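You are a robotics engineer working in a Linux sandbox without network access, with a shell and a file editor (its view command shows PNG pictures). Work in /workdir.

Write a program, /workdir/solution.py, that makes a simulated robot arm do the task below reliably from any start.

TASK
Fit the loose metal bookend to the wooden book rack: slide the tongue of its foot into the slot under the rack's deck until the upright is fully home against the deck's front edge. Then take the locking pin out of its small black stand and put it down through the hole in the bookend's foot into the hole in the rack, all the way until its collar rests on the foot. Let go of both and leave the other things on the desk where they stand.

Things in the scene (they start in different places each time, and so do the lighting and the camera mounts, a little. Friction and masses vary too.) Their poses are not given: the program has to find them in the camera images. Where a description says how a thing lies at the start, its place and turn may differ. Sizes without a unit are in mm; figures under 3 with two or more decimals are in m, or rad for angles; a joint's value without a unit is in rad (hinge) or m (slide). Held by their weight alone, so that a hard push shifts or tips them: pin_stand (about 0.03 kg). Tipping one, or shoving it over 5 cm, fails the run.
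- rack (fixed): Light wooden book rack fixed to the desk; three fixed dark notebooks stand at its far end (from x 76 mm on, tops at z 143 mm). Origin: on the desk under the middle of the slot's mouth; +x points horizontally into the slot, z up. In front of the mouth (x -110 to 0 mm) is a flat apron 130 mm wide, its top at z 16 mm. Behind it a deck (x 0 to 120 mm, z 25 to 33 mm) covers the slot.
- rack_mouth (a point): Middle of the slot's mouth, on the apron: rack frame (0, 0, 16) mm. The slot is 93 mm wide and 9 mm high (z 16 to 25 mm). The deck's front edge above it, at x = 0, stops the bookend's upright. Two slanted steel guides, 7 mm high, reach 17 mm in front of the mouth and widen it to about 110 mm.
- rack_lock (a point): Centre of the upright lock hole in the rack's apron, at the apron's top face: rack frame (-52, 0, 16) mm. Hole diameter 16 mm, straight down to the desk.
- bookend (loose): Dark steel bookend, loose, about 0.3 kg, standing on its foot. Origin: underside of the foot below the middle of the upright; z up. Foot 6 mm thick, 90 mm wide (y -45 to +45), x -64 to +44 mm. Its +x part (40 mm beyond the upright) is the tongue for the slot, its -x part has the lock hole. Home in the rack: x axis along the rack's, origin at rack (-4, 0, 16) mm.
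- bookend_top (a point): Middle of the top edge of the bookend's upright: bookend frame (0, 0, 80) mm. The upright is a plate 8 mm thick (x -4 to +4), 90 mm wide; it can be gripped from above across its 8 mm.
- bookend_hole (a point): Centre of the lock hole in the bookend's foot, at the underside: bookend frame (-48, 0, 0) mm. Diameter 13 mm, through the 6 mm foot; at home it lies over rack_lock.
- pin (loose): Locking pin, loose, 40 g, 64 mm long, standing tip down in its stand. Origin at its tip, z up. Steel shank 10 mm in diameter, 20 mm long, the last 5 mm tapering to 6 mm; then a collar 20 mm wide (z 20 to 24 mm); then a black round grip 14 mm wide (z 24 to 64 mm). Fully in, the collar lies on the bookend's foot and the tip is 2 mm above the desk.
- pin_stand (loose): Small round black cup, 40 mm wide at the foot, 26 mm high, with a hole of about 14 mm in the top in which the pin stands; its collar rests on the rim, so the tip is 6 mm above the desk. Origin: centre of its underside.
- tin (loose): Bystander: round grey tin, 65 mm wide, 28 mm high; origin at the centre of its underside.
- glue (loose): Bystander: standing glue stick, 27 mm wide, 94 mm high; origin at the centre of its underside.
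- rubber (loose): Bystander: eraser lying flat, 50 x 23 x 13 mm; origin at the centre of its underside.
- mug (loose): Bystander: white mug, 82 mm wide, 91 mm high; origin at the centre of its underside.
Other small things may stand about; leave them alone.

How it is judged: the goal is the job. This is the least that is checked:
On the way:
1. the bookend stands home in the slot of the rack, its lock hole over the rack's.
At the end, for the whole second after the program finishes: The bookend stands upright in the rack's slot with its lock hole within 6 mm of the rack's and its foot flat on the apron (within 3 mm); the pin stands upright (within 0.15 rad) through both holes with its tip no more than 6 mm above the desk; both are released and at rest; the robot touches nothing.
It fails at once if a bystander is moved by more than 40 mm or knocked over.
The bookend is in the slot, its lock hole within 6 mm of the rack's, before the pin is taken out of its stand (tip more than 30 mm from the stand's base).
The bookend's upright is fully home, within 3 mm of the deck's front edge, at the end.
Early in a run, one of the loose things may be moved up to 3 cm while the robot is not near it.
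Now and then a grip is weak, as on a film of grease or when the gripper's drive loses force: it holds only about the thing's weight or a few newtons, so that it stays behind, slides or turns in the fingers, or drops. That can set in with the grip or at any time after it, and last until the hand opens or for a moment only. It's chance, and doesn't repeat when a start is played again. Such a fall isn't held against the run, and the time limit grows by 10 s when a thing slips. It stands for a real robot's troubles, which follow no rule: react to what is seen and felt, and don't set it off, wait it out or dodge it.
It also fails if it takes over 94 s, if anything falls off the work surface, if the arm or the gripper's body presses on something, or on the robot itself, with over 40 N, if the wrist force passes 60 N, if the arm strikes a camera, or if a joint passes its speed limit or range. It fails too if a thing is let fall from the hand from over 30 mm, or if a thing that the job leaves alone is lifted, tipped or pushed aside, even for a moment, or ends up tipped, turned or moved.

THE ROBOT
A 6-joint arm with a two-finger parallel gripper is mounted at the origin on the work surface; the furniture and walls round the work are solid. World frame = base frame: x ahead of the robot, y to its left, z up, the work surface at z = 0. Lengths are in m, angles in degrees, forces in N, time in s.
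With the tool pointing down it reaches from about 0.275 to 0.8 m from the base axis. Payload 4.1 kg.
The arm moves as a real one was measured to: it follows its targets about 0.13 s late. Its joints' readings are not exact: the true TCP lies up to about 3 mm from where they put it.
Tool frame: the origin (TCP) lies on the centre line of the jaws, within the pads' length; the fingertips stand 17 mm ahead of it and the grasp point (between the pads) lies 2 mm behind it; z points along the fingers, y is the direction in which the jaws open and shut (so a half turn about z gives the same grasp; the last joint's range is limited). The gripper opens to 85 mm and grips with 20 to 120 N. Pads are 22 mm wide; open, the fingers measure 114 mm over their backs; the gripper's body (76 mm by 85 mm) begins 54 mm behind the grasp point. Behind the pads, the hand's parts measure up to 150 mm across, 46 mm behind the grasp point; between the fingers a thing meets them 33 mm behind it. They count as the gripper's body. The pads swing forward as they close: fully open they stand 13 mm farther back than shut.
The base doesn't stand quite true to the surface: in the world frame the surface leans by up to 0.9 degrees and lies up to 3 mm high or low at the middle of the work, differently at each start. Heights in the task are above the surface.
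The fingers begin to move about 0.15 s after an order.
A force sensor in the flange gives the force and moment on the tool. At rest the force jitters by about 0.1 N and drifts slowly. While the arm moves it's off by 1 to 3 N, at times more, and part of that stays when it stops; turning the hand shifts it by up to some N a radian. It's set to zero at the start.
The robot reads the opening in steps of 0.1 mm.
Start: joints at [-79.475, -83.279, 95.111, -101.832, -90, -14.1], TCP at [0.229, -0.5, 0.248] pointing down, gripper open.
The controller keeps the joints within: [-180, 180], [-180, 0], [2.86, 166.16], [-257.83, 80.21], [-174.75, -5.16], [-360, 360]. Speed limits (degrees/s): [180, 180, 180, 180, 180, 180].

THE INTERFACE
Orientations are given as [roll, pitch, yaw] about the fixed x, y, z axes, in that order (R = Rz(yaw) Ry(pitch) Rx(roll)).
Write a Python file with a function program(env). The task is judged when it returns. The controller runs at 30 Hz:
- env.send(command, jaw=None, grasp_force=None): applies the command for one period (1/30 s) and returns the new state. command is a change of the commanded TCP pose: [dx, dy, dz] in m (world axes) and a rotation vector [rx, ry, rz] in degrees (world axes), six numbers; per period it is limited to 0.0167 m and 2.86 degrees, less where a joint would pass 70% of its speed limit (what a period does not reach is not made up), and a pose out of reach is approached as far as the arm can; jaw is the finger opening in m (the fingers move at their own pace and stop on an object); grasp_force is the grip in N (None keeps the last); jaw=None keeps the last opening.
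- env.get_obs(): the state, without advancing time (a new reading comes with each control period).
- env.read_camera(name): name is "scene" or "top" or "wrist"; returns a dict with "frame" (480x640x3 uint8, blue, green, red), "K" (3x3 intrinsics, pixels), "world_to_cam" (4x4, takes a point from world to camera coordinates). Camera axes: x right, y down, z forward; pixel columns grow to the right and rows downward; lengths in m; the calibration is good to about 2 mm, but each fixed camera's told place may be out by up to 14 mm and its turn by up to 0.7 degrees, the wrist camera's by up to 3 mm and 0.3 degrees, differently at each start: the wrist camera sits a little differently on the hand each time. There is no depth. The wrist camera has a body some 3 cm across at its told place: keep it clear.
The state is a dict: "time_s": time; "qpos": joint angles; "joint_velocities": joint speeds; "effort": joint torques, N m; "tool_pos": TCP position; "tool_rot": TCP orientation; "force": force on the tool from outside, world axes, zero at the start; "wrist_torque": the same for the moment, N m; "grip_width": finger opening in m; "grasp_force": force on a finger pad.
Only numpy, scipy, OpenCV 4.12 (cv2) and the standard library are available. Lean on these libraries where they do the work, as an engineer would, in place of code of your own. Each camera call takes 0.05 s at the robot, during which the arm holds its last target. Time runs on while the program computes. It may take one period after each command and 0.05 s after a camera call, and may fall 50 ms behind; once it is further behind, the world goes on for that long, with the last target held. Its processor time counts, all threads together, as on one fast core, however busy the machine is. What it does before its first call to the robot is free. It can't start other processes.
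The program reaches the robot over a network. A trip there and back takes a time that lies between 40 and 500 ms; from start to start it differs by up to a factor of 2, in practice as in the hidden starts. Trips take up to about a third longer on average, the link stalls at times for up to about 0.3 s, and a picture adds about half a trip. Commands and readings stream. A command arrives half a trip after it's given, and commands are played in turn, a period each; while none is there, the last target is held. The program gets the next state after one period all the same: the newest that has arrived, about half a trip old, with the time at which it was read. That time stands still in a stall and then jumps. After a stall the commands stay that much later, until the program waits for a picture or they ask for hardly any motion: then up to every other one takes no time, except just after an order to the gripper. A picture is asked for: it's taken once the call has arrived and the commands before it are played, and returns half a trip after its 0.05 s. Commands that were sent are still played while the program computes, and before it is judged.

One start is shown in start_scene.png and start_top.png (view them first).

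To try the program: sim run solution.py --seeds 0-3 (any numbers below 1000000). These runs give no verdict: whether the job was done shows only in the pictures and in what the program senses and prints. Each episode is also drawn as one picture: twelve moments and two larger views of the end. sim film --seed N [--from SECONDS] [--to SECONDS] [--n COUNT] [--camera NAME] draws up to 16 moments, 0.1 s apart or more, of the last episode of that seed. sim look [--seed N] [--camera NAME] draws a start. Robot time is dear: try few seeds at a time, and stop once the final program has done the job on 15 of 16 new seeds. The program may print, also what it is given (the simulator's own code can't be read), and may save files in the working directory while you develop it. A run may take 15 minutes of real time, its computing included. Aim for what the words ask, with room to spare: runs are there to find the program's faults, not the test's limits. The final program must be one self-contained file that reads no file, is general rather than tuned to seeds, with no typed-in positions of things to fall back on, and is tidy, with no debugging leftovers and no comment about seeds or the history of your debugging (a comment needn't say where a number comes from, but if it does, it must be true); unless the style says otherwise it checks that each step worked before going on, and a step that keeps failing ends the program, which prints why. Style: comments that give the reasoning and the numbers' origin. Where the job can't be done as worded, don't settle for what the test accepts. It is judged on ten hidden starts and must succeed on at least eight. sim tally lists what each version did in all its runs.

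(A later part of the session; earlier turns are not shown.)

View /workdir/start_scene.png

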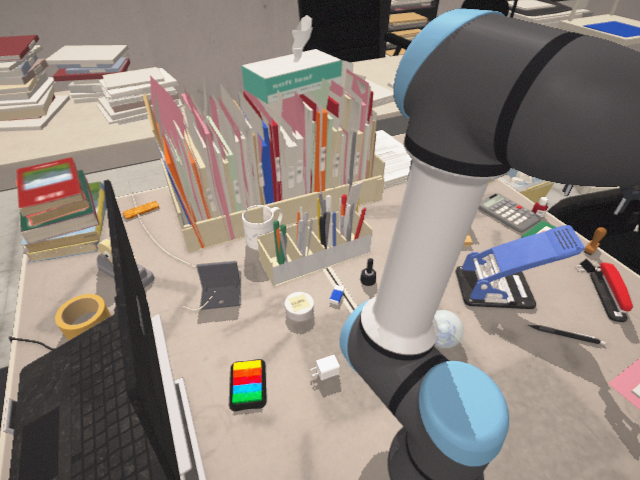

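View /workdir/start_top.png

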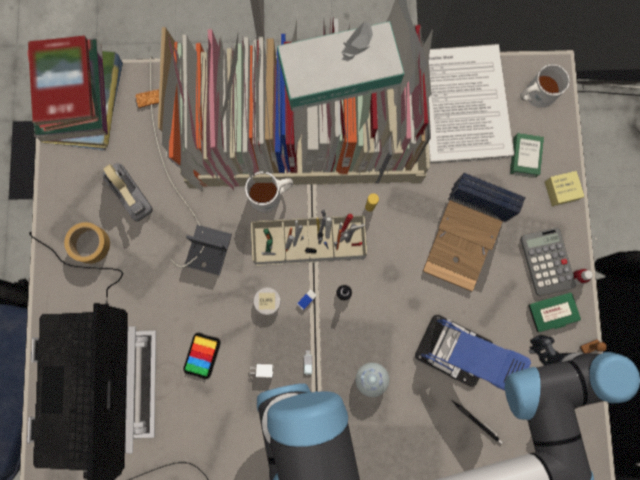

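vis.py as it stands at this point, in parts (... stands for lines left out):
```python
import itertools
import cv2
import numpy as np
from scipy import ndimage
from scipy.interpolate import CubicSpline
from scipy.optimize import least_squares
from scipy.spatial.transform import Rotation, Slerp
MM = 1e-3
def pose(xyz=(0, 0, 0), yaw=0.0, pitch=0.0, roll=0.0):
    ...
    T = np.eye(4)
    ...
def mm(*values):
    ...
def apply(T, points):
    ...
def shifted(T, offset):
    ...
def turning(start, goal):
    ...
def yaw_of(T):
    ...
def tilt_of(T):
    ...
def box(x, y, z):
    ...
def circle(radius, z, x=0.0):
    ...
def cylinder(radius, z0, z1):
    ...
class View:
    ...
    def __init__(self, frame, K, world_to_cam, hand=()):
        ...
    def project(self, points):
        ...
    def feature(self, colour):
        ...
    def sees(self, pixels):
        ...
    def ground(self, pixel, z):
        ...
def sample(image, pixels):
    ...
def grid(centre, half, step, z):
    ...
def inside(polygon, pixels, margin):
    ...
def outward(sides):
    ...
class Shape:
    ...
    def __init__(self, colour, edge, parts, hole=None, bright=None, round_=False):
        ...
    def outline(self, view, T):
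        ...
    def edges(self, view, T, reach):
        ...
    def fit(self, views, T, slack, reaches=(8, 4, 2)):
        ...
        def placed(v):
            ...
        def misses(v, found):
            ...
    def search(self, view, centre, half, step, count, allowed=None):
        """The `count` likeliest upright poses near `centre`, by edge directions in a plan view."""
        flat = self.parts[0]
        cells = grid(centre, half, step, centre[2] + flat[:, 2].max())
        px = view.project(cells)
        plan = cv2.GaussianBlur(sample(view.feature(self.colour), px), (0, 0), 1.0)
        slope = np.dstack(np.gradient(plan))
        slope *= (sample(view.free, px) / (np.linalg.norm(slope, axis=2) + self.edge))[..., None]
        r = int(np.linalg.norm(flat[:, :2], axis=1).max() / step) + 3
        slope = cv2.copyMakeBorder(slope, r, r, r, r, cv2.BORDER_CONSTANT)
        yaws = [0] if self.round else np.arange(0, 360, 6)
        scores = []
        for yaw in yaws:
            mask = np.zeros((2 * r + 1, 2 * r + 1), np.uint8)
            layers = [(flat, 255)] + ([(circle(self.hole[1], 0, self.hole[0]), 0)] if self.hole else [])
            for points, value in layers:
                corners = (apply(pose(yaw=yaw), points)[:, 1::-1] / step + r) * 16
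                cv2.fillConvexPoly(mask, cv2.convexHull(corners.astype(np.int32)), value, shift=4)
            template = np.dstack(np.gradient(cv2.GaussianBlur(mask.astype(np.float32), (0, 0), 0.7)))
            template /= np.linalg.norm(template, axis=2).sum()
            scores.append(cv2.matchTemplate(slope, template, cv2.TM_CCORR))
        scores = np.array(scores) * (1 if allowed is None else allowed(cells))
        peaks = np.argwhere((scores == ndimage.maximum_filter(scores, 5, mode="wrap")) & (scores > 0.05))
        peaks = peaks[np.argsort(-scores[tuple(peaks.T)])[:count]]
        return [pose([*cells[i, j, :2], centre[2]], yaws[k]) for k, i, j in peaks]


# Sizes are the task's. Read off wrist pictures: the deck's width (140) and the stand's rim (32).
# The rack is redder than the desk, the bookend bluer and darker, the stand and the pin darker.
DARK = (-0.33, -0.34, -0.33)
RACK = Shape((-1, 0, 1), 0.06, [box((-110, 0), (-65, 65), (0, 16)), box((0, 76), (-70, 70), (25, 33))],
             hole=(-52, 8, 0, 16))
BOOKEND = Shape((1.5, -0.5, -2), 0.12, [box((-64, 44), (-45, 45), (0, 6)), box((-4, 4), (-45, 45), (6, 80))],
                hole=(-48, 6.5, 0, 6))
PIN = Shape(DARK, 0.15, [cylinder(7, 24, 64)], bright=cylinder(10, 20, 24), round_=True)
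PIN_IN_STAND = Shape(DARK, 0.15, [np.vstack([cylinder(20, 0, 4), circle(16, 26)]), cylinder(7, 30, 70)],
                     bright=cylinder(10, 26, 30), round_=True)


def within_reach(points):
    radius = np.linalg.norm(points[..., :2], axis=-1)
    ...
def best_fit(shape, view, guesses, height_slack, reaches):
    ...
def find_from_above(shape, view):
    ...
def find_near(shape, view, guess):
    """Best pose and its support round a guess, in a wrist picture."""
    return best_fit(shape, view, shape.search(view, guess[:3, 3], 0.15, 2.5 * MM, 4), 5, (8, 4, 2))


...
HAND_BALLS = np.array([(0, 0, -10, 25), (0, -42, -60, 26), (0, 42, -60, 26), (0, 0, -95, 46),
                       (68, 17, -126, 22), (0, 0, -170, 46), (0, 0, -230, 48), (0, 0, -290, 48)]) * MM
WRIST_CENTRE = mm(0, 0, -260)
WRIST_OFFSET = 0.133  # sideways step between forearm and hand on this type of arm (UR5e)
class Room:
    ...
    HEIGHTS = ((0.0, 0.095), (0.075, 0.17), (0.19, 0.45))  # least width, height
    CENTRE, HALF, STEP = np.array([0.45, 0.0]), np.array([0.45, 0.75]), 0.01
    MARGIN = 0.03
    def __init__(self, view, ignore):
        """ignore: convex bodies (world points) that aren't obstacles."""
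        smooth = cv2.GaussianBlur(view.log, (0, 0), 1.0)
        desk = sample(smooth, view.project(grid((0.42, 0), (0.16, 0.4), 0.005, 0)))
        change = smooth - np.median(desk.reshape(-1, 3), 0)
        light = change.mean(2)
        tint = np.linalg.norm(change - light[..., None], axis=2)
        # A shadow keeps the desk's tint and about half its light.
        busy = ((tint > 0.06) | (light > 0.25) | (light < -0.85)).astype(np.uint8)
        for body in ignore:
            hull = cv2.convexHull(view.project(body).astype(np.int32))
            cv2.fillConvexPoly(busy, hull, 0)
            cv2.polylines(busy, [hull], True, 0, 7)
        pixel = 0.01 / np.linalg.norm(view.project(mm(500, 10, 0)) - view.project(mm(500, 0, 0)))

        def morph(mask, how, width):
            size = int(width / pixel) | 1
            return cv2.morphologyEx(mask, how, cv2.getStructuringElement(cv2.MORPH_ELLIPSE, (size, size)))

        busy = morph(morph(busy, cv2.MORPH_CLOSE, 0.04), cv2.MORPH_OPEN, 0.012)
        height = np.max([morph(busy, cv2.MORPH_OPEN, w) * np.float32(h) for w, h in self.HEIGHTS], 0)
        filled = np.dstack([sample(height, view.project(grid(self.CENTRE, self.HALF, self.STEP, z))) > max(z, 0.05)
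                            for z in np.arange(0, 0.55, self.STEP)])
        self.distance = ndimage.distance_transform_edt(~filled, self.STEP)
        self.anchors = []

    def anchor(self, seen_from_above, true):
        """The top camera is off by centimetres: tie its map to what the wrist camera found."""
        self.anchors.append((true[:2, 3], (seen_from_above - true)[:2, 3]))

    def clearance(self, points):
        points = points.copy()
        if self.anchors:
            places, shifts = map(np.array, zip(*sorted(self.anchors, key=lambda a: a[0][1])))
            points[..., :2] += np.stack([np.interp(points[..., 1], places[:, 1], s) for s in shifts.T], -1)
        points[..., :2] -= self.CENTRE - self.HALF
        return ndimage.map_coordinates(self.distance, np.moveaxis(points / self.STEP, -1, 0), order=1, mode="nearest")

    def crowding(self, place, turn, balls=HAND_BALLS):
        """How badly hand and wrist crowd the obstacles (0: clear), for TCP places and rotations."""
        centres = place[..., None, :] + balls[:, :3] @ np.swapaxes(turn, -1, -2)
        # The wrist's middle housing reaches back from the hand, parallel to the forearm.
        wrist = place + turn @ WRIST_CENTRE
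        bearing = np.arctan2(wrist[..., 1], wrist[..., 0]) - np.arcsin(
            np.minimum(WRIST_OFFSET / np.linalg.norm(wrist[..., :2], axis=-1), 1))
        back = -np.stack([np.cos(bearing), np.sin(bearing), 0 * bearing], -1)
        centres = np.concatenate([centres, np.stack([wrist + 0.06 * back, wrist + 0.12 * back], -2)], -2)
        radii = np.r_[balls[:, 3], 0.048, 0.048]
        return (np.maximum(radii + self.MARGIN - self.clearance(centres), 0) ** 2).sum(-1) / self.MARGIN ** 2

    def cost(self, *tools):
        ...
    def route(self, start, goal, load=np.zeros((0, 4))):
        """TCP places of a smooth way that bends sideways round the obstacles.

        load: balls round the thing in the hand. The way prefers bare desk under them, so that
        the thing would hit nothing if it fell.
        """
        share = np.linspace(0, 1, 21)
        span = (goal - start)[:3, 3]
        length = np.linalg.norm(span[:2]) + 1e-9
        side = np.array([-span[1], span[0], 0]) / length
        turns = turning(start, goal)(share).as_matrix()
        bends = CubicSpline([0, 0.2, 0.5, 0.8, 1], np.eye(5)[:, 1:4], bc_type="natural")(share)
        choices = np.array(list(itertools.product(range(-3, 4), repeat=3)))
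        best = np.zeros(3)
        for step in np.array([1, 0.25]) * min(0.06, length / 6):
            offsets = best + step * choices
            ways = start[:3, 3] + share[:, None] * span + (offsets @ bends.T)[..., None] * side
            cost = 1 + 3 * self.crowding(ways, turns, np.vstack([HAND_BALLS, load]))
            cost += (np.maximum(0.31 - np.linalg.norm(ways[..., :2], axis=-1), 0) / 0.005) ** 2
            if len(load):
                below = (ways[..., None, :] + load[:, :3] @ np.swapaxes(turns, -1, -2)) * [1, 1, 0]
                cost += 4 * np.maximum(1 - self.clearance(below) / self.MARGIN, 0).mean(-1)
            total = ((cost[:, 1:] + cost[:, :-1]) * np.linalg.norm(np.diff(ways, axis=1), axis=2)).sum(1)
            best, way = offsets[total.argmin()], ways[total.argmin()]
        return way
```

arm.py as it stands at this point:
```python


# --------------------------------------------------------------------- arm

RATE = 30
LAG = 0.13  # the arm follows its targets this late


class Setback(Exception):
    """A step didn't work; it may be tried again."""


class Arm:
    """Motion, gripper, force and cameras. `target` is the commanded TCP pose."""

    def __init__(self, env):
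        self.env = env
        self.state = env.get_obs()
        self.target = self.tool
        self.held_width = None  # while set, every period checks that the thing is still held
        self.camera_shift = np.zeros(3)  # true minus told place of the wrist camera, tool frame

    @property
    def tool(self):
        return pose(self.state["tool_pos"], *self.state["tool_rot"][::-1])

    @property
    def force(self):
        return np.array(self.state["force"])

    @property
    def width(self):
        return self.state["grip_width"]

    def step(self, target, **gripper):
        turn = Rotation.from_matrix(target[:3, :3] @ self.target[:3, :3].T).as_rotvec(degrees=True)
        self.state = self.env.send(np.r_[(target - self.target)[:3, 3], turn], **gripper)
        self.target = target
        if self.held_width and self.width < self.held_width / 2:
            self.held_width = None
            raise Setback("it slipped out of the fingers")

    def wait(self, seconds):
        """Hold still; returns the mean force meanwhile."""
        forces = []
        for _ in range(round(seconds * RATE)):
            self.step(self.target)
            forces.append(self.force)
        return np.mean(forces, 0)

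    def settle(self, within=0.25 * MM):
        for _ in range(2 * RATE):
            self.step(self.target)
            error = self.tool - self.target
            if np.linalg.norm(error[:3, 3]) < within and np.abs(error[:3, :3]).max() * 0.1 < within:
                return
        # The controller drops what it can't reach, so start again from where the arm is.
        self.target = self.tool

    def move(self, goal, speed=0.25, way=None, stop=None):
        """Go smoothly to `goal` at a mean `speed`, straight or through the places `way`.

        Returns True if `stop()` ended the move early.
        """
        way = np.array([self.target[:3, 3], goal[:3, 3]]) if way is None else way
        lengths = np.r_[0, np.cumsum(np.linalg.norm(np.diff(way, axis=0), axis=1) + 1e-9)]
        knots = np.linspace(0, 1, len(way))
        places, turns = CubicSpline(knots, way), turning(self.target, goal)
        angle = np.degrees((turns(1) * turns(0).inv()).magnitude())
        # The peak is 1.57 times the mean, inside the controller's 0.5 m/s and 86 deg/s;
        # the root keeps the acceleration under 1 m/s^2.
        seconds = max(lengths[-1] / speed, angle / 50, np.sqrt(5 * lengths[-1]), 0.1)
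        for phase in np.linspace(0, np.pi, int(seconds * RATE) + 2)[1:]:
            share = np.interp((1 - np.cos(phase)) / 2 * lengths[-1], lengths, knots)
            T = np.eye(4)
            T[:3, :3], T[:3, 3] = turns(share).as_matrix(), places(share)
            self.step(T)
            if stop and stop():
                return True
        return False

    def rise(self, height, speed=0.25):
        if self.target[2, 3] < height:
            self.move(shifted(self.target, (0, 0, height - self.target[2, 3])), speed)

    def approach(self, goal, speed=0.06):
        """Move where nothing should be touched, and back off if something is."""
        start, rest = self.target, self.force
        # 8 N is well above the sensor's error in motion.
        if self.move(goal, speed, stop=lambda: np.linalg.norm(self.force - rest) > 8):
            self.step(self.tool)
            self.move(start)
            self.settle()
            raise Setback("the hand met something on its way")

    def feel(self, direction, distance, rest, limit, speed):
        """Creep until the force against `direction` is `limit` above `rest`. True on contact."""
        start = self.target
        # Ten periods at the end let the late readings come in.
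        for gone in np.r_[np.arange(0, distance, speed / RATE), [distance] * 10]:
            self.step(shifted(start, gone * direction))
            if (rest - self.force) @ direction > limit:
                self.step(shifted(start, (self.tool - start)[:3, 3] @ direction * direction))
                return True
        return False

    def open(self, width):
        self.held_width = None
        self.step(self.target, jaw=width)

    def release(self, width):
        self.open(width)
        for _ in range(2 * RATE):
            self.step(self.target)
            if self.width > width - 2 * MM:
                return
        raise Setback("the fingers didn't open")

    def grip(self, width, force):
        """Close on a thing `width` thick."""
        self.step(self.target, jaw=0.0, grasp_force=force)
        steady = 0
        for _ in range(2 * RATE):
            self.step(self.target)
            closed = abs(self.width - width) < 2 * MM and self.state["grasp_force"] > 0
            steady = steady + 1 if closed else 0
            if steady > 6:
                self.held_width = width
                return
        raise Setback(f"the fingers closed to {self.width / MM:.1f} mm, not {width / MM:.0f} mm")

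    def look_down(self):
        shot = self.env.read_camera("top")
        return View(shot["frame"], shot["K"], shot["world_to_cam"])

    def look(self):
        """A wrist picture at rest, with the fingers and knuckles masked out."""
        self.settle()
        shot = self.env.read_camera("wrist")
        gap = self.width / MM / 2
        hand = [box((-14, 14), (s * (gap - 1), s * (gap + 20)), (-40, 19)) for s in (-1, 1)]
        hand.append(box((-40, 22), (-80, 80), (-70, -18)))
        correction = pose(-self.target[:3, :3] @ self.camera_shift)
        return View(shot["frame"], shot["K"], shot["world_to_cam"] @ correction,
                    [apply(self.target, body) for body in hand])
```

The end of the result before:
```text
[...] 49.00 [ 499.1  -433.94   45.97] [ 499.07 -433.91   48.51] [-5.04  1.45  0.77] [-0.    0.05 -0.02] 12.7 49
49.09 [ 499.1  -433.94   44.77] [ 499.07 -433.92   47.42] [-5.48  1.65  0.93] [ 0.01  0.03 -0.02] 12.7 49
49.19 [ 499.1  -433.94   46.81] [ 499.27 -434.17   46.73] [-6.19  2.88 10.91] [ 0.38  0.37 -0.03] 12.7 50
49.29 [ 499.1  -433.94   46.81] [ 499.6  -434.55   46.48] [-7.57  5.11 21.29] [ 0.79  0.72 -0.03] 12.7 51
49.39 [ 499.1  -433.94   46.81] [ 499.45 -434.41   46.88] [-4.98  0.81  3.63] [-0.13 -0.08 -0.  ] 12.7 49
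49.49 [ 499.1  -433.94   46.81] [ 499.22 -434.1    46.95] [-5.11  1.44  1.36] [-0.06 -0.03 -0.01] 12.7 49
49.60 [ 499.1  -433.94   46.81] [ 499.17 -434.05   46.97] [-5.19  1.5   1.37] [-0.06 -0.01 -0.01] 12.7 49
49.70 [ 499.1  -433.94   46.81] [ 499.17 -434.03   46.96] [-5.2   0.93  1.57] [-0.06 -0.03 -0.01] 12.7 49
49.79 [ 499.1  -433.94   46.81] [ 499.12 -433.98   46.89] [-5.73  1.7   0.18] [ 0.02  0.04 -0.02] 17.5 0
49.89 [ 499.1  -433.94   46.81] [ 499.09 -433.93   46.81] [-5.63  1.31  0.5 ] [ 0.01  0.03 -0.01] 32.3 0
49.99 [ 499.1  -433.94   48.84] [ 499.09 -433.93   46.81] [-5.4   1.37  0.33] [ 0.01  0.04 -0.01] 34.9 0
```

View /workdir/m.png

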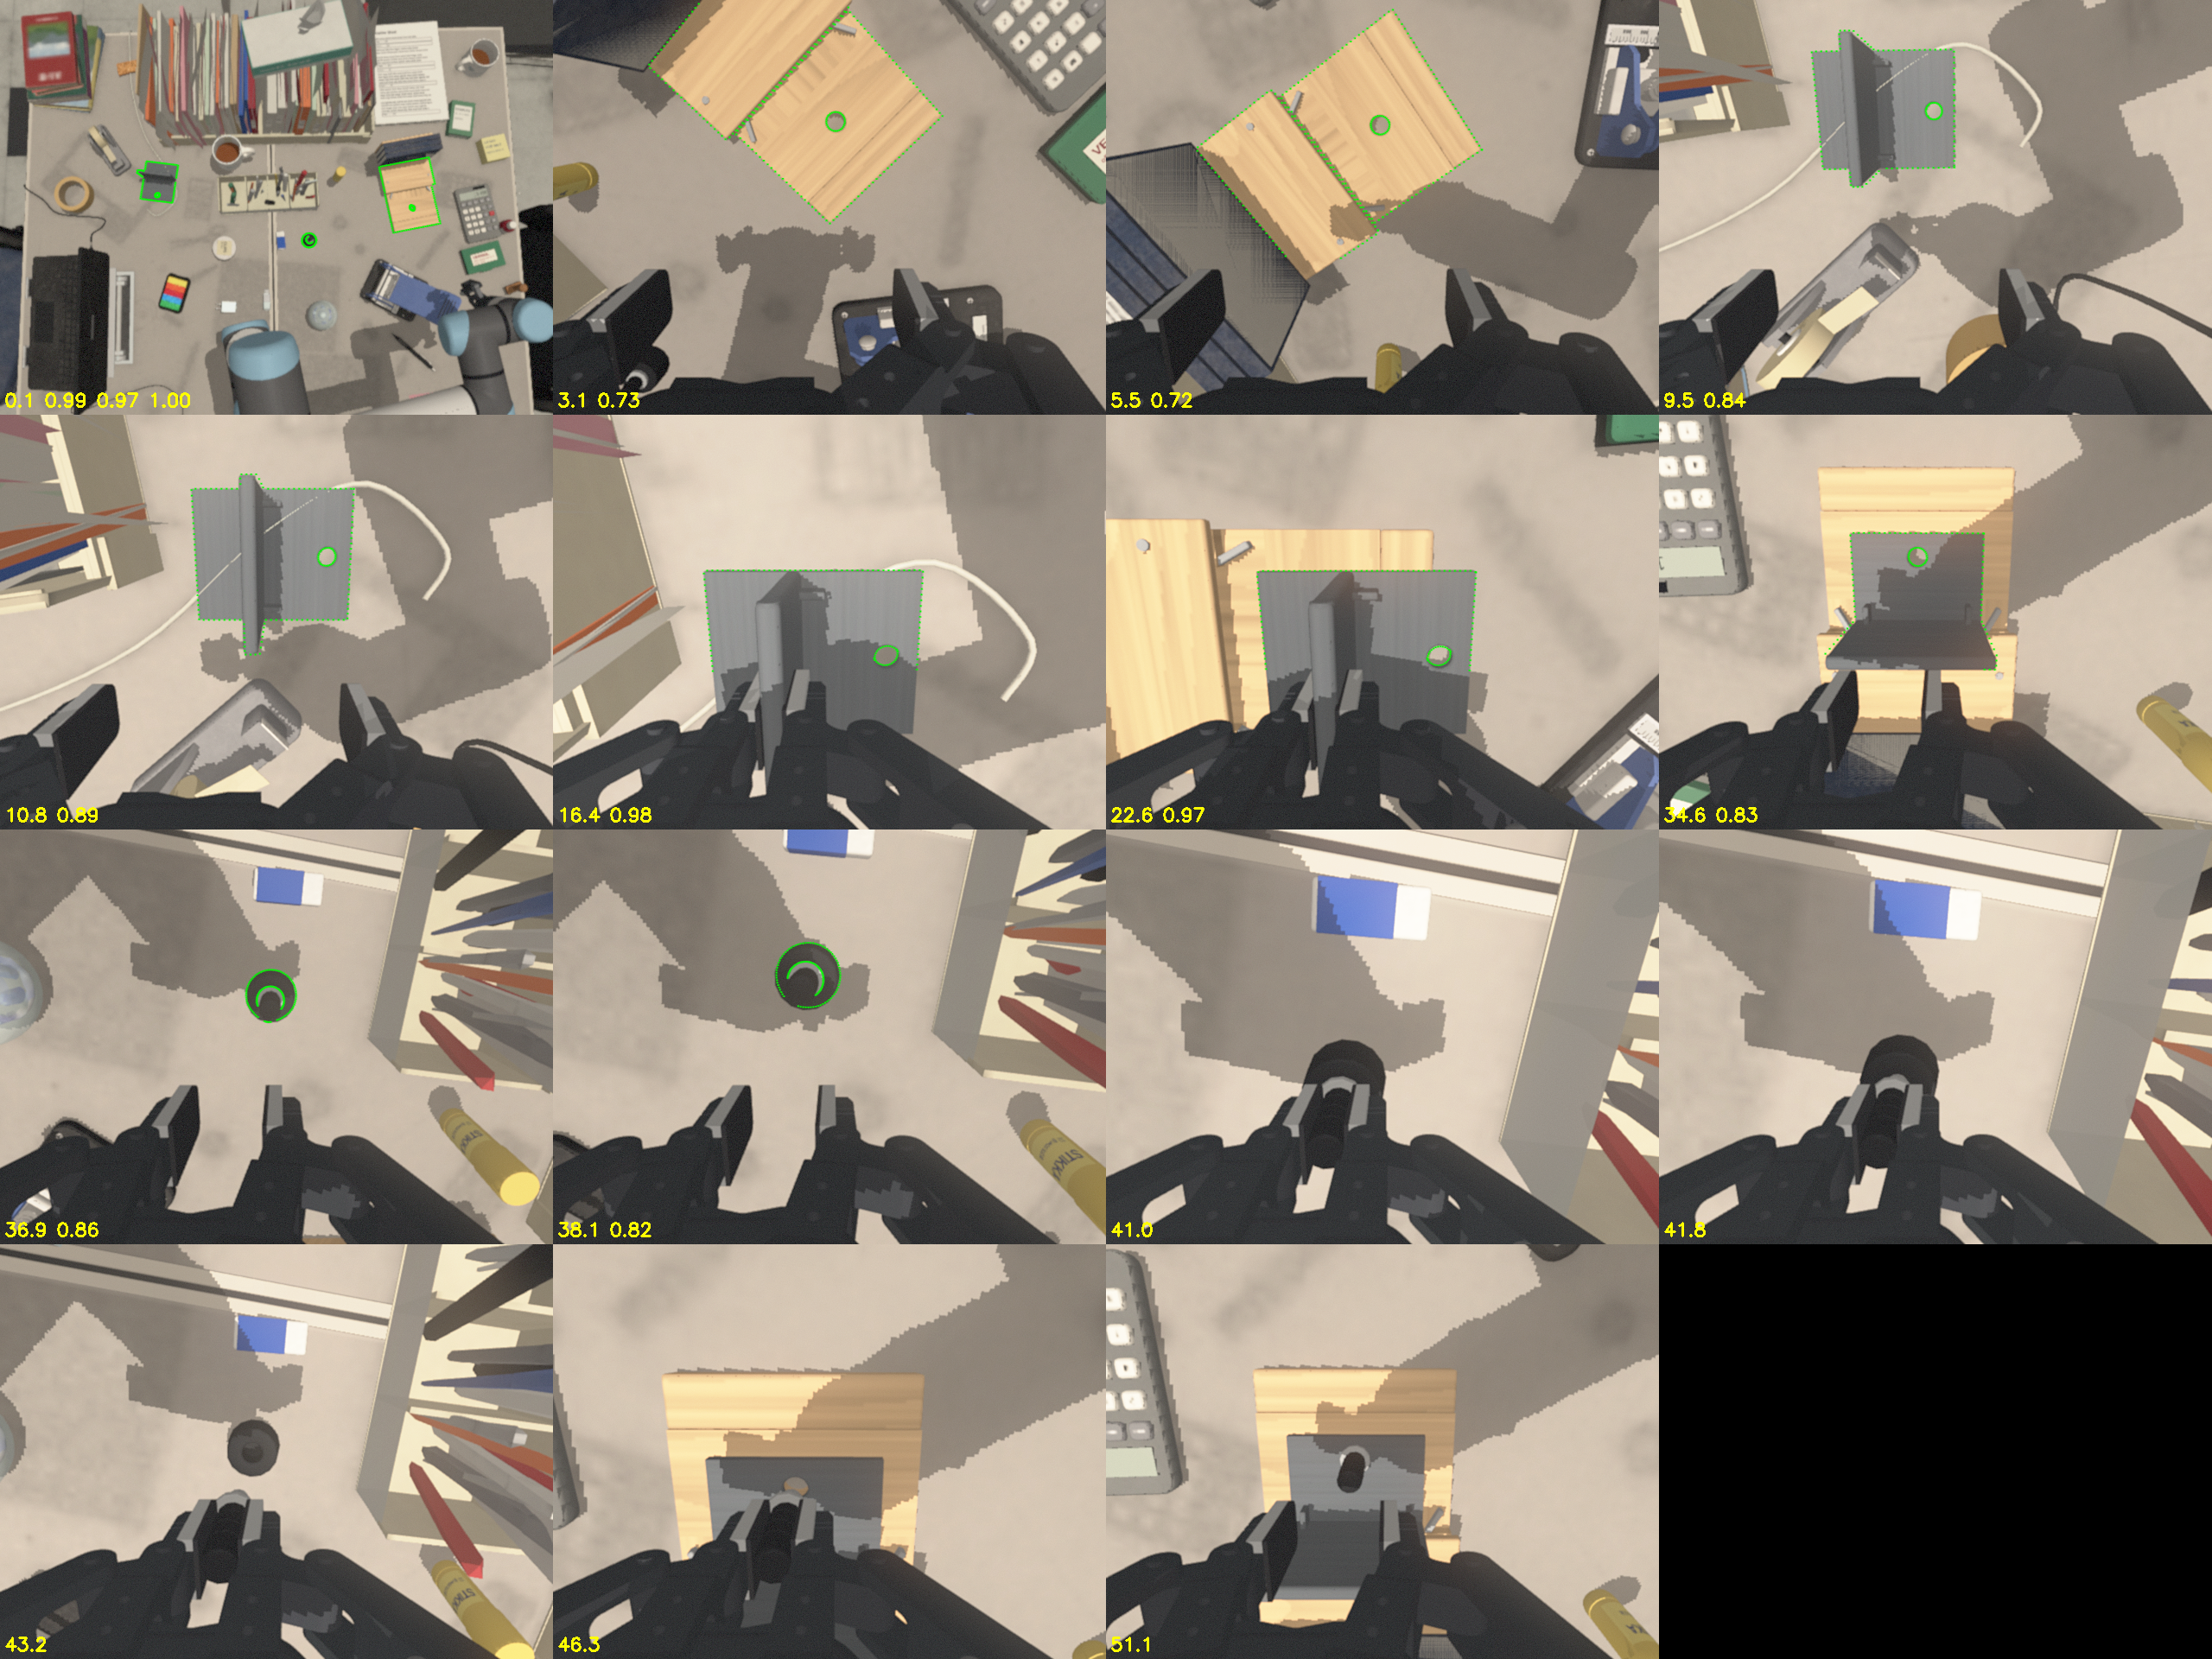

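```bash
cd /workdir; python3 - <<'E'
s=open('vis.py').read()
s=s.replace('''        self.anchors = []
''','''        self.anchors = {}
        self.boxes = {}  # name: (pose, corners) of obstacles whose place and size are known
''')
s=s.replace("def anchor(self, seen","def anchor(self, name, seen").replace("self.anchors.append((true[:2, 3], (seen_from_above - true)[:2, 3]))","self.anchors[name] = (true[1, 3], *(seen_from_above - true)[:2, 3])")
a=s.index("    def clearance"); b=s.index("    def crowding")
s=s[:a]+'''    def clearance(self, points):
        cells = points - np.r_[self.CENTRE - self.HALF, 0]
        if self.anchors:
            y, *shifts = np.array(sorted(self.anchors.values())).T
            cells[..., :2] += np.stack([np.interp(points[..., 1], y, s) for s in shifts], -1)
        clear = ndimage.map_coordinates(self.distance, np.moveaxis(cells / self.STEP, -1, 0),
                                        order=1, mode="nearest")
        for T, corners in self.boxes.values():
            local = apply(np.linalg.inv(T), points)
            nearest = np.clip(local, corners.min(0), corners.max(0))
            clear = np.minimum(clear, np.linalg.norm(local - nearest, axis=-1))
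        return clear

'''+s[b:]
s=s.replace('''TCP places of a smooth way that bends sideways round the obstacles.''','''TCP places of a smooth way that bends sideways round the obstacles, and its worst crowding.''')
s=s.replace('''            cost = 1 + 3 * self.crowding(ways, turns, np.vstack([HAND_BALLS, load]))
''','''            crowding = self.crowding(ways, turns, np.vstack([HAND_BALLS, load]))
            cost = 1 + 3 * crowding
            # Stay outside the arm's least reach.
''').replace('''            best, way = offsets[total.argmin()], ways[total.argmin()]
        return way''','''            chosen = total.argmin()
            best = offsets[chosen]
        return ways[chosen], crowding[chosen].max()''')
s=s.replace('''    return best_fit(shape, view, shape.search(view, guess[:3, 3], 0.15, 2.5 * MM, 4), 5, (8, 4, 2))''','''    return best_fit(shape, view, [guess] + shape.search(view, guess[:3, 3], 0.15, 2.5 * MM, 4), 5, (8, 4, 2))''')
s=s.replace('''PIN = Shape(''','''# In the slot the tongue is hidden.
SEATED_BOOKEND = Shape(BOOKEND.colour, BOOKEND.edge, [box((-64, 4), (-45, 45), (0, 6)), BOOKEND.parts[1]],
                       hole=BOOKEND.hole)
PIN = Shape(''',1)
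open('vis.py','w').write(s)

s=open('arm.py').read()
s=s.replace("LAG = 0.13  # the arm follows its targets this late\n","")
a=s.index("    def settle"); b=s.index("    def move")
s=s[:a]+'''    def settle(self):
        """Wait until the arm has arrived and stands still. A load makes it sag by about 0.3 mm."""
        arrived = 0
        for _ in range(2 * RATE):
            self.step(self.target)
            error = self.tool - self.target
            near = np.linalg.norm(error[:3, 3]) < 0.8 * MM and np.abs(error[:3, :3]).max() < 0.003
            arrived = arrived + 1 if near else 0
            if arrived > 3:
                return
        # The controller drops what it can't reach, so count on from where the arm is.
        self.target = self.tool

'''+s[b:]
a=s.index("    def feel"); b=s.index("    def open")
s=s[:a]+'''    def feel(self, direction, distance, rest, limit, speed):
        """Creep until the force against `direction` is `limit` above `rest`. True on contact.

        Contacts are about 10 N/mm stiff and are felt about 0.3 s late, so 8 mm/s adds up to 25 N.
        Across the direction the hand gives way to what exceeds the sensor's error of 3 N,
        slowly enough (0.15 mm/s per N) to be stable with that delay.
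        """
        start = self.target
        # Ten periods at the end let the late readings come in.
        for gone in np.r_[np.arange(0, distance, speed / RATE), [distance] * 10]:
            self.step(shifted(start, gone * direction))
            push = self.force - rest
            if -push @ direction > limit:
                self.step(shifted(start, (self.tool - start)[:3, 3] @ direction * direction))
                return True
            across = push - push @ direction * direction
            start = shifted(start, (across - np.clip(across, -3, 3)) * 0.15 * MM / RATE)
        return False

'''+s[b:]
open('arm.py','w').write(s)
E
cat > job.py <<'E'


# --------------------------------------------------------------------- job

DOWN = np.array([0.0, 0.0, -1.0])
FOUND = 0.5  # least share of a thing's outline that must lie on edges
TRIES = 4
JAW = 32 * MM  # room round the upright and the pin, yet the knuckles clear the notebooks

HOME = pose(mm(-4, 0, 16))  # the bookend in the rack's frame
ENTRY = pose(mm(-58, 0, 16))  # on the apron, the tongue just inside the guides' wide end
NOTEBOOKS = box((76, 120), (-70, 70), (0, 143))
UPRIGHT_GRIP = mm(0, 0, 62)  # the pads cover the top 35 mm of the upright
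CARRY_HEIGHT = 112 * MM  # of the foot: over the tallest bystander (94 mm)
PIN_GRIP = 46 * MM  # TCP above the tip: the fingertips end 5 mm above the collar
SHANK = 20 * MM


def hand(xyz, yaw, lean=0.0):
    """The tool pointing down, its camera towards `yaw`; a positive lean tips the wrist that way."""
    return pose(xyz, yaw, lean, 180)


def viewpoint(point, yaw, distance, lean=0.0):
    """A tool pose that shows `point` in the part of the wrist picture that the fingers leave free."""
    return hand(point, yaw, lean) @ pose((-40 * MM, -5 * MM, -distance))


def distance_between(a, b):
    return np.linalg.norm((a - b)[:2, 3])


class Job:
    def __init__(self, env):
        self.arm = Arm(env)
        self.parked = self.arm.target  # from here the arm hides nothing from the top camera
        self.room = None
        self.rack = self.bookend = self.stand = None  # latest poses
        self.from_above = {}  # the top camera's sightings, until the wrist camera confirms them

    def run(self):
        for name, step in (("find the things", self.survey), ("fit the bookend", self.fit_bookend),
                           ("put the pin in", self.fit_pin)):
            for _ in range(TRIES):
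                try:
                    step()
                    break
                except Setback as why:
                    print(f"{self.arm.state['time_s']:.0f} s, trying to {name}: {why}")
            else:
                print(f"Stopped: couldn't {name} in {TRIES} tries.")
                return
        print("Done: the bookend is home and the pin is in.")

    def travel(self, goal):
        """Move the empty hand; all but short hops go above the things on the desk."""
        arm = self.arm
        if distance_between(arm.target, goal) < 0.07:
            arm.rise(goal[2, 3] - 0.02)
            arm.move(goal)
            return
        arm.rise(0.15)
        above = shifted(goal, (0, 0, max(0.15 - goal[2, 3], 0)))
        arm.move(above, way=self.room.route(arm.target, above)[0])
        arm.move(goal)

    def spot(self, name, shape, view):
        T, support = find_from_above(shape, view)
        if support < FOUND:
            raise Setback(f"the top camera doesn't show the {name}")
        self.from_above[name] = T
        return T

    def confirm(self, name, T, support):
        print('DBG', name, T[:3, 3], round(yaw_of(T), 1), round(tilt_of(T), 1), round(support, 2))
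        if support < FOUND:
            raise Setback(f"the wrist camera doesn't show the {name}")
        if name in self.from_above:
            self.room.anchor(name, self.from_above.pop(name), T)
        return T

    def survey(self):
        """Find everything roughly, then the rack exactly, and calibrate the wrist camera on it."""
        arm = self.arm
        arm.open(JAW)
        arm.move(self.parked)
        top = arm.look_down()
        rack = self.spot("rack", RACK, top)
        bookend = self.spot("bookend", BOOKEND, top)
        stand = self.spot("pin", PIN_IN_STAND, top)
        things = (RACK, rack), (BOOKEND, bookend), (PIN_IN_STAND, stand)
        self.room = Room(top, [apply(T, part) for shape, T in things for part in shape.parts])

        # An error in the camera's place turns with the hand while the rack stays: two turns give it.
        self.rack, seen = rack, []
        for turn in (-55, -125):
            arm.move(viewpoint(apply(self.rack, mm(-40, 0, 0)), yaw_of(self.rack) + turn, 0.2))
            self.rack = self.confirm("rack", *find_near(RACK, arm.look(), self.rack))
            seen.append((arm.target[:2, :2], self.rack[:2, 3]))
        shift = np.linalg.solve(seen[0][0] - seen[1][0], seen[1][1] - seen[0][1])
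        print('DBG shift', shift)
        if np.linalg.norm(shift) > 8 * MM:
            raise Setback("two looks at the rack disagree")
        arm.camera_shift[:2] = shift
        self.rack = shifted(self.rack, arm.target[:3, :3] @ arm.camera_shift)

        correction = (self.rack - rack)[:3, 3] * [1, 1, 0]
        self.bookend, self.stand = shifted(bookend, correction), shifted(stand, correction)
        self.room.boxes = {"notebooks": (self.rack, NOTEBOOKS),
                           "pin": (self.stand, box((-30, 30), (-30, 30), (0, 70)))}

    # The bookend

    def fit_bookend(self):
        self.locate_bookend()
        if not self.is_home():
            try:
                grip = self.grip_bookend()
                if not self.in_slot():
                    grip = self.carry_bookend(grip)
                self.slide_home(grip)
            finally:
                self.leave_bookend()
        self.check_bookend()

    def off_home(self):
        return np.linalg.inv(self.rack @ HOME) @ self.bookend

    def in_slot(self):
        """Whether the tongue is between the guides or under the deck, where it mustn't be lifted."""
        off = self.off_home()
        x, y, z = off[:3, 3] / MM
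        return -46 < x < 5 and abs(y) < 8 and abs(z) < 5 and abs(yaw_of(off)) < 10

    def is_home(self):
        # Half of the 3 mm that the task allows along the slot.
        return self.in_slot() and self.off_home()[0, 3] > -1.5 * MM

    def bookend_lean(self):
        """The jaws fit the flat upright at any lean; leaning keeps the wrist off tall neighbours."""
        place, yaw = self.bookend[:3, 3], yaw_of(self.bookend) - 90

        def cost(lean):
            poses = [viewpoint(place, yaw, 0.16, lean), hand(place + UPRIGHT_GRIP, yaw, lean),
                     hand(place + UPRIGHT_GRIP - DOWN * CARRY_HEIGHT, yaw, lean)]
            return self.room.cost(*poses) + abs(lean) / 50

        print('DBG lean', [round(cost(l), 2) for l in (0, 8, 16, 24, -8, -16)])
        return min((0, 8, 16, 24, -8, -16), key=cost)

    def locate_bookend(self):
        if self.bookend is None:
            self.travel(self.parked)
            self.arm.settle()
            self.bookend = self.spot("bookend", BOOKEND, self.arm.look_down())
        for distance in (0.19, 0.15):
            guess = self.bookend
            self.travel(viewpoint(guess[:3, 3], yaw_of(guess) - 90, distance, self.bookend_lean()))
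            self.bookend = None
            self.bookend = self.confirm("bookend", *self.see_bookend(self.arm.look(), guess))

    def see_bookend(self, view, guess):
        """It usually stands on the desk; after a setback it may be in the slot or propped on an edge."""
        fits = [find_near(BOOKEND, view, pose(guess[:3, 3], yaw_of(guess)))]
        if distance_between(guess, self.rack) < 0.15:
            along = [self.rack @ HOME @ pose(mm(x, 0, 0)) for x in range(0, -64, -8)]
            fits += [best_fit(shape, view, along, 3, (8, 4, 2)) for shape in (BOOKEND, SEATED_BOOKEND)]
        T, support = max(fits, key=lambda fit: fit[1])
        if support < 0.7:
            for pitch, roll in itertools.product((-14, 0, 14), repeat=2):
                start = T @ pose(mm(0, 0, 8), 0, pitch, roll)
                propped, share = BOOKEND.fit([view], start, (10, 10, 15, 15, 15, 10), (16, 8, 8, 4, 2))
                # With two more freedoms it has to fit clearly better.
                fits.append((propped, share - 0.08))
        return max(fits, key=lambda fit: fit[1])

    def grip_bookend(self):
        """Grip the upright; returns the tool's pose in the bookend's frame."""
        grip = hand(UPRIGHT_GRIP, -90, self.bookend_lean())
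        self.take(self.bookend @ grip, self.bookend[:3, 2], 8 * MM, 80)
        return grip

    def take(self, tool, up, width, force):
        """Come down along `up` from where the fingertips clear the thing by 10 mm, and close."""
        arm = self.arm
        arm.move(shifted(tool, up * 45 * MM))
        arm.settle()
        arm.approach(tool)
        arm.settle()
        arm.grip(width, force)

    def measure_grip(self, grip):
        """Where the bookend is in the hand now: between flat pads it can only slide and swing."""
        view = self.arm.look()
        tool = self.arm.tool
        expected = tool @ np.linalg.inv(grip)
        slack = (1, 10, 10, 5, 0, 0)
        fits = [BOOKEND.fit([view], expected @ pose(mm(0, 0, -drop)), slack) for drop in range(0, 36, 7)]
        T, support = max(fits, key=lambda fit: fit[1] + 0.05 * (fit is fits[0]))
        change = np.linalg.inv(expected) @ T
        print('DBG grip', change[:3, 3] / MM, round(tilt_of(change), 1), round(support, 2))
        if support < FOUND:
            return None
        # Less than this is within the error of one picture.
        if np.linalg.norm(change[:3, 3]) < 2.5 * MM and tilt_of(change) < 2.5:
            return grip
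        return np.linalg.inv(T) @ tool

    def carry_bookend(self, grip):
        """Lift the bookend, take it to the rack and set it on the apron. Returns the grip by then."""
        arm = self.arm
        start = arm.target
        arm.move(shifted(start, mm(0, 0, 12)))
        now = self.measure_grip(grip)
        if now is None or np.linalg.norm((now - grip)[:3, 3]) > 5 * MM:
            arm.approach(start, 0.02)
            raise Setback("the bookend didn't come up with the hand")

        entry = self.rack @ ENTRY
        height = 45 * MM if distance_between(self.bookend, entry) < 0.04 else CARRY_HEIGHT
        goal = shifted(entry @ grip, (0, 0, height - entry[2, 3]))
        foot = np.c_[apply(np.linalg.inv(grip), box((-45, 25), (-27, 27), (20,))), [25 * MM] * 4]
        try:
            arm.rise(goal[2, 3])
            way, crowding = self.room.route(arm.target, goal, foot)
            print('DBG carry crowding', round(crowding, 2))
            arm.move(goal, 0.22, way)
            now = self.measure_grip(grip)
            # If the picture is unclear, allow for all that it can have slid.
            grip, doubt = (grip, 35 * MM) if now is None else (now, 6 * MM)
            arm.approach(shifted(entry @ grip, -DOWN * doubt), 0.07)
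            arm.settle()
            if not arm.feel(DOWN, doubt + 6 * MM, arm.wait(0.15), 3.5, 0.008):
                raise Setback("the bookend didn't touch the apron")
            arm.wait(0.2)
        finally:
            below = arm.tool @ np.linalg.inv(grip)
            self.bookend = pose([*below[:2, 3], self.rack[2, 3]], yaw_of(below))
        return grip

    def slide_home(self, grip):
        arm = self.arm
        inward = self.rack[:3, 0]

        def to_go():
            self.bookend = arm.target @ np.linalg.inv(grip)
            return -self.off_home()[0, 3]

        rest = arm.wait(0.15)
        # Along the slot the hand is softer (6 N/mm); 9 N is well above the foot's friction.
        stopped = (to_go() > 5 * MM and arm.feel(inward, to_go() - 3 * MM, rest, 9, 0.018)
                   or arm.feel(inward, to_go() + 5 * MM, rest, 9, 0.007))
        short = to_go()
        print('DBG slide', stopped, self.off_home()[:3, 3] / MM)
        arm.wait(0.2)
        if stopped and short > 3 * MM:
            arm.move(shifted(arm.target, -inward * 8 * MM), 0.02)
            raise Setback(f"the bookend stuck {short / MM:.0f} mm short of home")

    def leave_bookend(self):
        self.arm.release(JAW)
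        self.arm.rise(0.15)

    def check_bookend(self):
        """Look with the hand turned as it will be for the pin, so that errors in its turn cancel."""
        self.travel(viewpoint(apply(self.rack, mm(-52, 0, 0)), yaw_of(self.rack) - 180, 0.15))
        guesses = [self.rack @ HOME @ pose(mm(x, 0, 0)) for x in (0, -6, -12)]
        self.bookend = self.confirm("bookend", *best_fit(SEATED_BOOKEND, self.arm.look(), guesses, 2, (8, 4, 2)))
        print('DBG home', self.off_home()[:3, 3] / MM, self.arm.state['time_s'])
        if not self.is_home():
            raise Setback(f"the bookend stands {np.round(self.off_home()[:3, 3] / MM, 1)} mm off home")
        self.room.boxes = {"notebooks": (self.rack, NOTEBOOKS), "upright": (self.bookend, BOOKEND.parts[1])}

    # The pin

    def fit_pin(self):
        self.pull_pin()
        self.insert_pin()
        self.check_pin()

    def pull_pin(self):
        arm = self.arm
        final = yaw_of(self.rack) - 180

        def cost(yaw):
            tip = apply(self.stand, mm(0, 0, 6))
            poses = viewpoint(tip, yaw, 0.11), hand(tip - DOWN * PIN_GRIP, yaw)
            return self.room.cost(*poses) + abs(yaw - final) / 150

        for distance in (0.16, 0.11):
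            yaw = min(final + np.arange(-90, 91, 15), key=cost)
            print('DBG pin yaw', yaw - final, round(cost(yaw), 2))
            self.travel(viewpoint(self.stand[:3, 3], yaw, distance))
            self.stand = self.confirm("pin", *find_near(PIN_IN_STAND, arm.look(), self.stand))
        self.take(hand(apply(self.stand, mm(0, 0, 6)) - DOWN * PIN_GRIP, yaw), -DOWN, 14 * MM, 40)
        arm.move(shifted(arm.target, mm(0, 0, 8)))
        if self.pin_slip() > 5 * MM:
            arm.release(JAW)
            arm.rise(0.11)
            raise Setback("the pin didn't come up with the hand")

    def pin_slip(self):
        """How far the pin has slid out: where, between the pads, its black grip ends at the collar."""
        view = self.arm.look()
        ahead = np.arange(8, 60, 0.5) * MM
        front = np.stack(np.broadcast_arrays(7 * MM, mm(-1, 0, 1)[:, None], ahead), -1)
        dark = sample(view.feature(DARK), view.project(apply(self.arm.tool, front))).mean(0)
        lighter = np.flatnonzero(dark < np.median(dark[:10]) - 0.5)
        print('DBG pin slip', ahead[lighter[:1]] / MM - 22, np.median(dark[:10]) - dark.min())
        return ahead[lighter[0]] - (PIN_GRIP - 24 * MM) if len(lighter) else 0.0

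    def insert_pin(self):
        """The jaws stand across the rack here: lengthwise the knuckles would meet the upright."""
        arm = self.arm
        touching = hand(apply(self.bookend, mm(-48, 0, 6)) - DOWN * PIN_GRIP, yaw_of(self.rack) - 180)
        # Carry it low if there is room, so that it wouldn't fall far.
        for height in (25 * MM, 90 * MM):
            goal = shifted(touching, -DOWN * height)
            way, crowding = self.room.route(shifted(arm.target, (0, 0, (goal - arm.target)[2, 3])), goal)
            print('DBG pin crowding', round(crowding, 2))
            if crowding < 0.7:
                break
        arm.rise(goal[2, 3], 0.08)
        arm.move(goal, 0.2, way)
        slip = self.pin_slip()
        touching = shifted(touching, -DOWN * (slip if slip > 3 * MM else 0))

        # The taper finds the hole from 3.5 mm. A pin can turn in the jaws only along the tool's x.
        for x, y in ((0, 0), (4, 0), (-4, 0), (0, 4), (0, -4), (8, 0), (-8, 0)):
            aim = touching @ pose(mm(x, y, 0))
            arm.move(shifted(aim, -DOWN * 5 * MM), 0.08)
            arm.settle()
            felt = arm.feel(DOWN, SHANK + 10 * MM, arm.wait(0.15), 4, 0.009)
            depth = (aim - arm.target)[2, 3]
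            print('DBG depth', felt, depth / MM)
            if depth > SHANK / 2:
                break
            arm.move(shifted(aim, -DOWN * 5 * MM))
        arm.wait(0.2)
        arm.release(JAW)
        arm.rise(0.125)

    def check_pin(self):
        """Two pictures from 50 mm apart give the pin's height."""
        arm = self.arm
        seated = self.bookend @ pose(mm(-48, 0, 6) + DOWN * SHANK)
        views = [arm.look()]
        arm.move(arm.target @ pose(mm(0, -50, -15)))
        views.append(arm.look())
        T, support = PIN.fit(views, seated, (3, 3, 10, 3, 3, 0))
        off = np.linalg.inv(seated) @ T
        print('DBG pin', off[:3, 3] / MM, round(tilt_of(off), 1), round(support, 2))
        if support < FOUND or np.abs(off[:3, 3]).max() > 3.5 * MM or tilt_of(off) > 7:
            raise Setback("the pin isn't seen seated in the hole")


def program(env):
    cv2.setNumThreads(1)
    Job(env).run()
E
cat vis.py arm.py job.py dbg.py > dev.py; sim run dev.py --seeds 7,31,14,20
```

```text
seed 7: ran (47.58 s, 2.43 s of it while the program computed)
  peaks (forces smoothed over 0.04 s; joint_speed as a share of its limit): {'wrist_N': 23.21, 'joint_speed': 0.46}
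  printed:
    DBG rack [ 0.5501 -0.4373 -0.0022] -17.0 0.0 0.75
    DBG rack [ 0.5488 -0.4379 -0.0017] -16.7 0.0 0.75
    DBG shift [-0.0009  0.0008]
    DBG lean [22.39, 12.02, 4.06, 0.73, 30.78, 45.7]
    DBG bookend [0.4416 0.3898 0.0051] 30.1 0.0 0.9
    DBG lean [22.13, 11.91, 4.03, 0.73, 30.03, 44.4]
    DBG bookend [0.442  0.3898 0.0056] 30.0 0.0 0.83
    DBG lean [21.9, 11.78, 3.99, 0.73, 29.72, 43.81]
    DBG grip [ 0.5646 -0.387   0.6766] 0.5 0.87
    DBG carry crowding 6.79
    DBG grip [ 0.6317 -0.1103  0.3819] 0.9 0.87
    DBG slide True [-0.6231  0.     -1.7542]
    DBG bookend [ 0.5444 -0.4355  0.012 ] -16.7 0.0 0.9
    DBG home [-0.7205 -0.2081 -2.3709] 30.9667
    DBG pin yaw 0.0 0.0
    DBG pin [ 0.472  -0.2547 -0.0031] 0.0 0.0 0.96
    DBG pin yaw 0.0 0.0
    DBG pin [ 0.4717 -0.2546 -0.002 ] 0.0 0.0 0.84
    DBG pin slip [-1.5] 1.45011
    DBG pin crowding 0.12
    DBG pin slip [-1.5] 1.4591589
    DBG depth True 18.8900270331505
    DBG pin [ 0.8637 -0.1451  0.133 ] 2.3 0.96
    Done: the bookend is home and the pin is in.
    log ca8ab t 46.1833
seed 31: ran (48.6 s, 2.61 s of it while the program computed)
  peaks (forces smoothed over 0.04 s; joint_speed as a share of its limit): {'wrist_N': 22.93, 'joint_speed': 0.45}
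  printed:
    DBG rack [ 0.5094 -0.4609 -0.0011] -8.0 0.0 0.93
    DBG rack [ 0.5062 -0.4573 -0.0004] -7.9 0.0 0.76
    DBG shift [-0.0033 -0.0027]
    DBG lean [22.09, 14.33, 5.79, 1.54, 25.08, 25.78]
    DBG bookend [0.4267 0.3794 0.0003] 7.2 0.0 1.0
    DBG lean [21.16, 13.74, 5.39, 1.39, 25.38, 26.79]
    DBG bookend [0.4273 0.3791 0.0012] 6.9 0.0 0.89
    DBG lean [20.68, 13.45, 5.34, 1.38, 24.88, 26.0]
    DBG grip [ 0.7497 -0.3922  0.9655] 0.3 0.95
    DBG carry crowding 10.91
    DBG grip [ 0.7456 -0.0552  0.7209] 0.6 0.9
    DBG slide True [-0.9046  0.     -1.2344]
    DBG bookend [ 0.506  -0.4574  0.0137] -7.8 0.0 0.91
    DBG home [-0.1788 -1.2265 -1.8987] 31.7417
    DBG pin yaw 0.0 0.0
    DBG pin [ 0.4693 -0.3306 -0.0061] 0.0 0.0 0.86
    DBG pin yaw 0.0 0.0
    DBG pin [ 0.469  -0.3307 -0.0003] 0.0 0.0 0.74
    DBG pin slip [0.] 1.5646071
    DBG pin crowding 0.28
    DBG pin slip [0.] 1.5701015
    DBG depth True 17.968020783122146
    DBG pin [ 1.2386 -0.0767 -0.4137] 3.0 0.86
    Done: the bookend is home and the pin is in.
    log 76d26 t 47.1833
seed 14: ran (45.88 s, 2.41 s of it while the program computed)
  peaks (forces smoothed over 0.04 s; joint_speed as a share of its limit): {'wrist_N': 18.57, 'joint_speed': 0.45}
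  printed:
    DBG rack [ 0.5289 -0.4075  0.0027] 6.5 0.0 0.73
    DBG rack [ 0.5283 -0.4073  0.0036] 6.9 0.0 0.7
    DBG shift [-0.0005 -0.0002]
    DBG lean [18.01, 6.81, 0.95, 0.48, 30.95, 50.22]
    DBG bookend [ 0.4791  0.3606 -0.0036] 31.4 0.0 0.91
    DBG lean [18.33, 6.69, 0.81, 0.48, 31.14, 50.53]
    DBG bookend [ 0.4788  0.3606 -0.0031] 31.5 0.0 0.88
    DBG lean [18.42, 6.76, 0.83, 0.48, 31.28, 50.76]
    DBG grip [ 0.024  -0.4105  1.2074] 0.7 0.92
    DBG carry crowding 0.32
    DBG grip [-0.0295 -0.8509 -1.6813] 0.7 0.91
    DBG slide True [-0.5617  0.      0.8061]
    DBG bookend [ 0.5244 -0.4086  0.0177] 6.8 0.0 0.88
    DBG home [-0.4536 -1.1498 -1.8996] 29.475
    DBG pin yaw 0.0 0.0
    DBG pin [ 0.4052 -0.2244 -0.0005] 0.0 0.0 0.88
    DBG pin yaw 0.0 0.0
    DBG pin [ 0.4052 -0.2242 -0.0001] 0.0 0.0 0.79
    DBG pin slip [-2.] 1.5672193
    DBG pin crowding 0.12
    DBG pin slip [-2.] 1.6135635
    DBG depth True 19.30871271485924
    DBG pin [ 1.2237 -0.2672 -0.4036] 2.5 0.87
    Done: the bookend is home and the pin is in.
    log 4556f t 44.5333
seed 20: ran (44.33 s, 2.58 s of it while the program computed)
  peaks (forces smoothed over 0.04 s; joint_speed as a share of its limit): {'wrist_N': 20.29, 'joint_speed': 0.45}
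  printed:
    DBG rack [ 0.505  -0.3827  0.0054] -5.8 0.0 0.76
    DBG rack [ 0.5038 -0.3832  0.006 ] -5.7 0.0 0.71
    DBG shift [-0.0011  0.0005]
    DBG lean [4.01, 0.26, 0.32, 0.6, 15.09, 27.82]
    DBG bookend [ 0.46    0.2399 -0.0029] 22.6 0.0 0.81
    DBG lean [4.75, 0.34, 0.32, 0.67, 16.23, 29.59]
    DBG bookend [ 0.4597  0.2402 -0.0032] 22.5 0.0 0.88
    DBG lean [4.83, 0.35, 0.32, 0.65, 16.35, 29.79]
    DBG grip [-0.153  -0.6011  1.8377] 0.8 0.84
    DBG carry crowding 0.33
    DBG grip [-0.1558 -0.6479  1.8515] 0.6 0.85
    DBG slide True [-0.671  -0.     -2.6505]
    DBG bookend [ 0.4994 -0.3816  0.0206] -5.8 0.0 0.83
    DBG home [-0.6705 -0.0143 -1.363 ] 28.3833
    DBG pin yaw 0.0 0.0
    DBG pin [ 0.3914 -0.2412  0.0023] 0.0 0.0 0.79
    DBG pin yaw 0.0 0.0
    DBG pin [ 0.3911 -0.241   0.0014] 0.0 0.0 0.65
    DBG pin slip [-1.] 1.7161956
    DBG pin crowding 0.12
    DBG pin slip [-1.] 1.7372005
    DBG depth True 20.592161516083102
    DBG pin [ 0.9702 -0.1887 -0.9959] 2.8 0.93
    Done: the bookend is home and the pin is in.
    log 08ec1 t 42.95
seed 7 drawn, picture: /workdir/pics/film_7_7.png
seed 14 drawn, picture: /workdir/pics/film_7_14.png
seed 20 drawn, picture: /workdir/pics/film_7_20.png
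seed 31 drawn, picture: /workdir/pics/film_7_31.png
4 run
```

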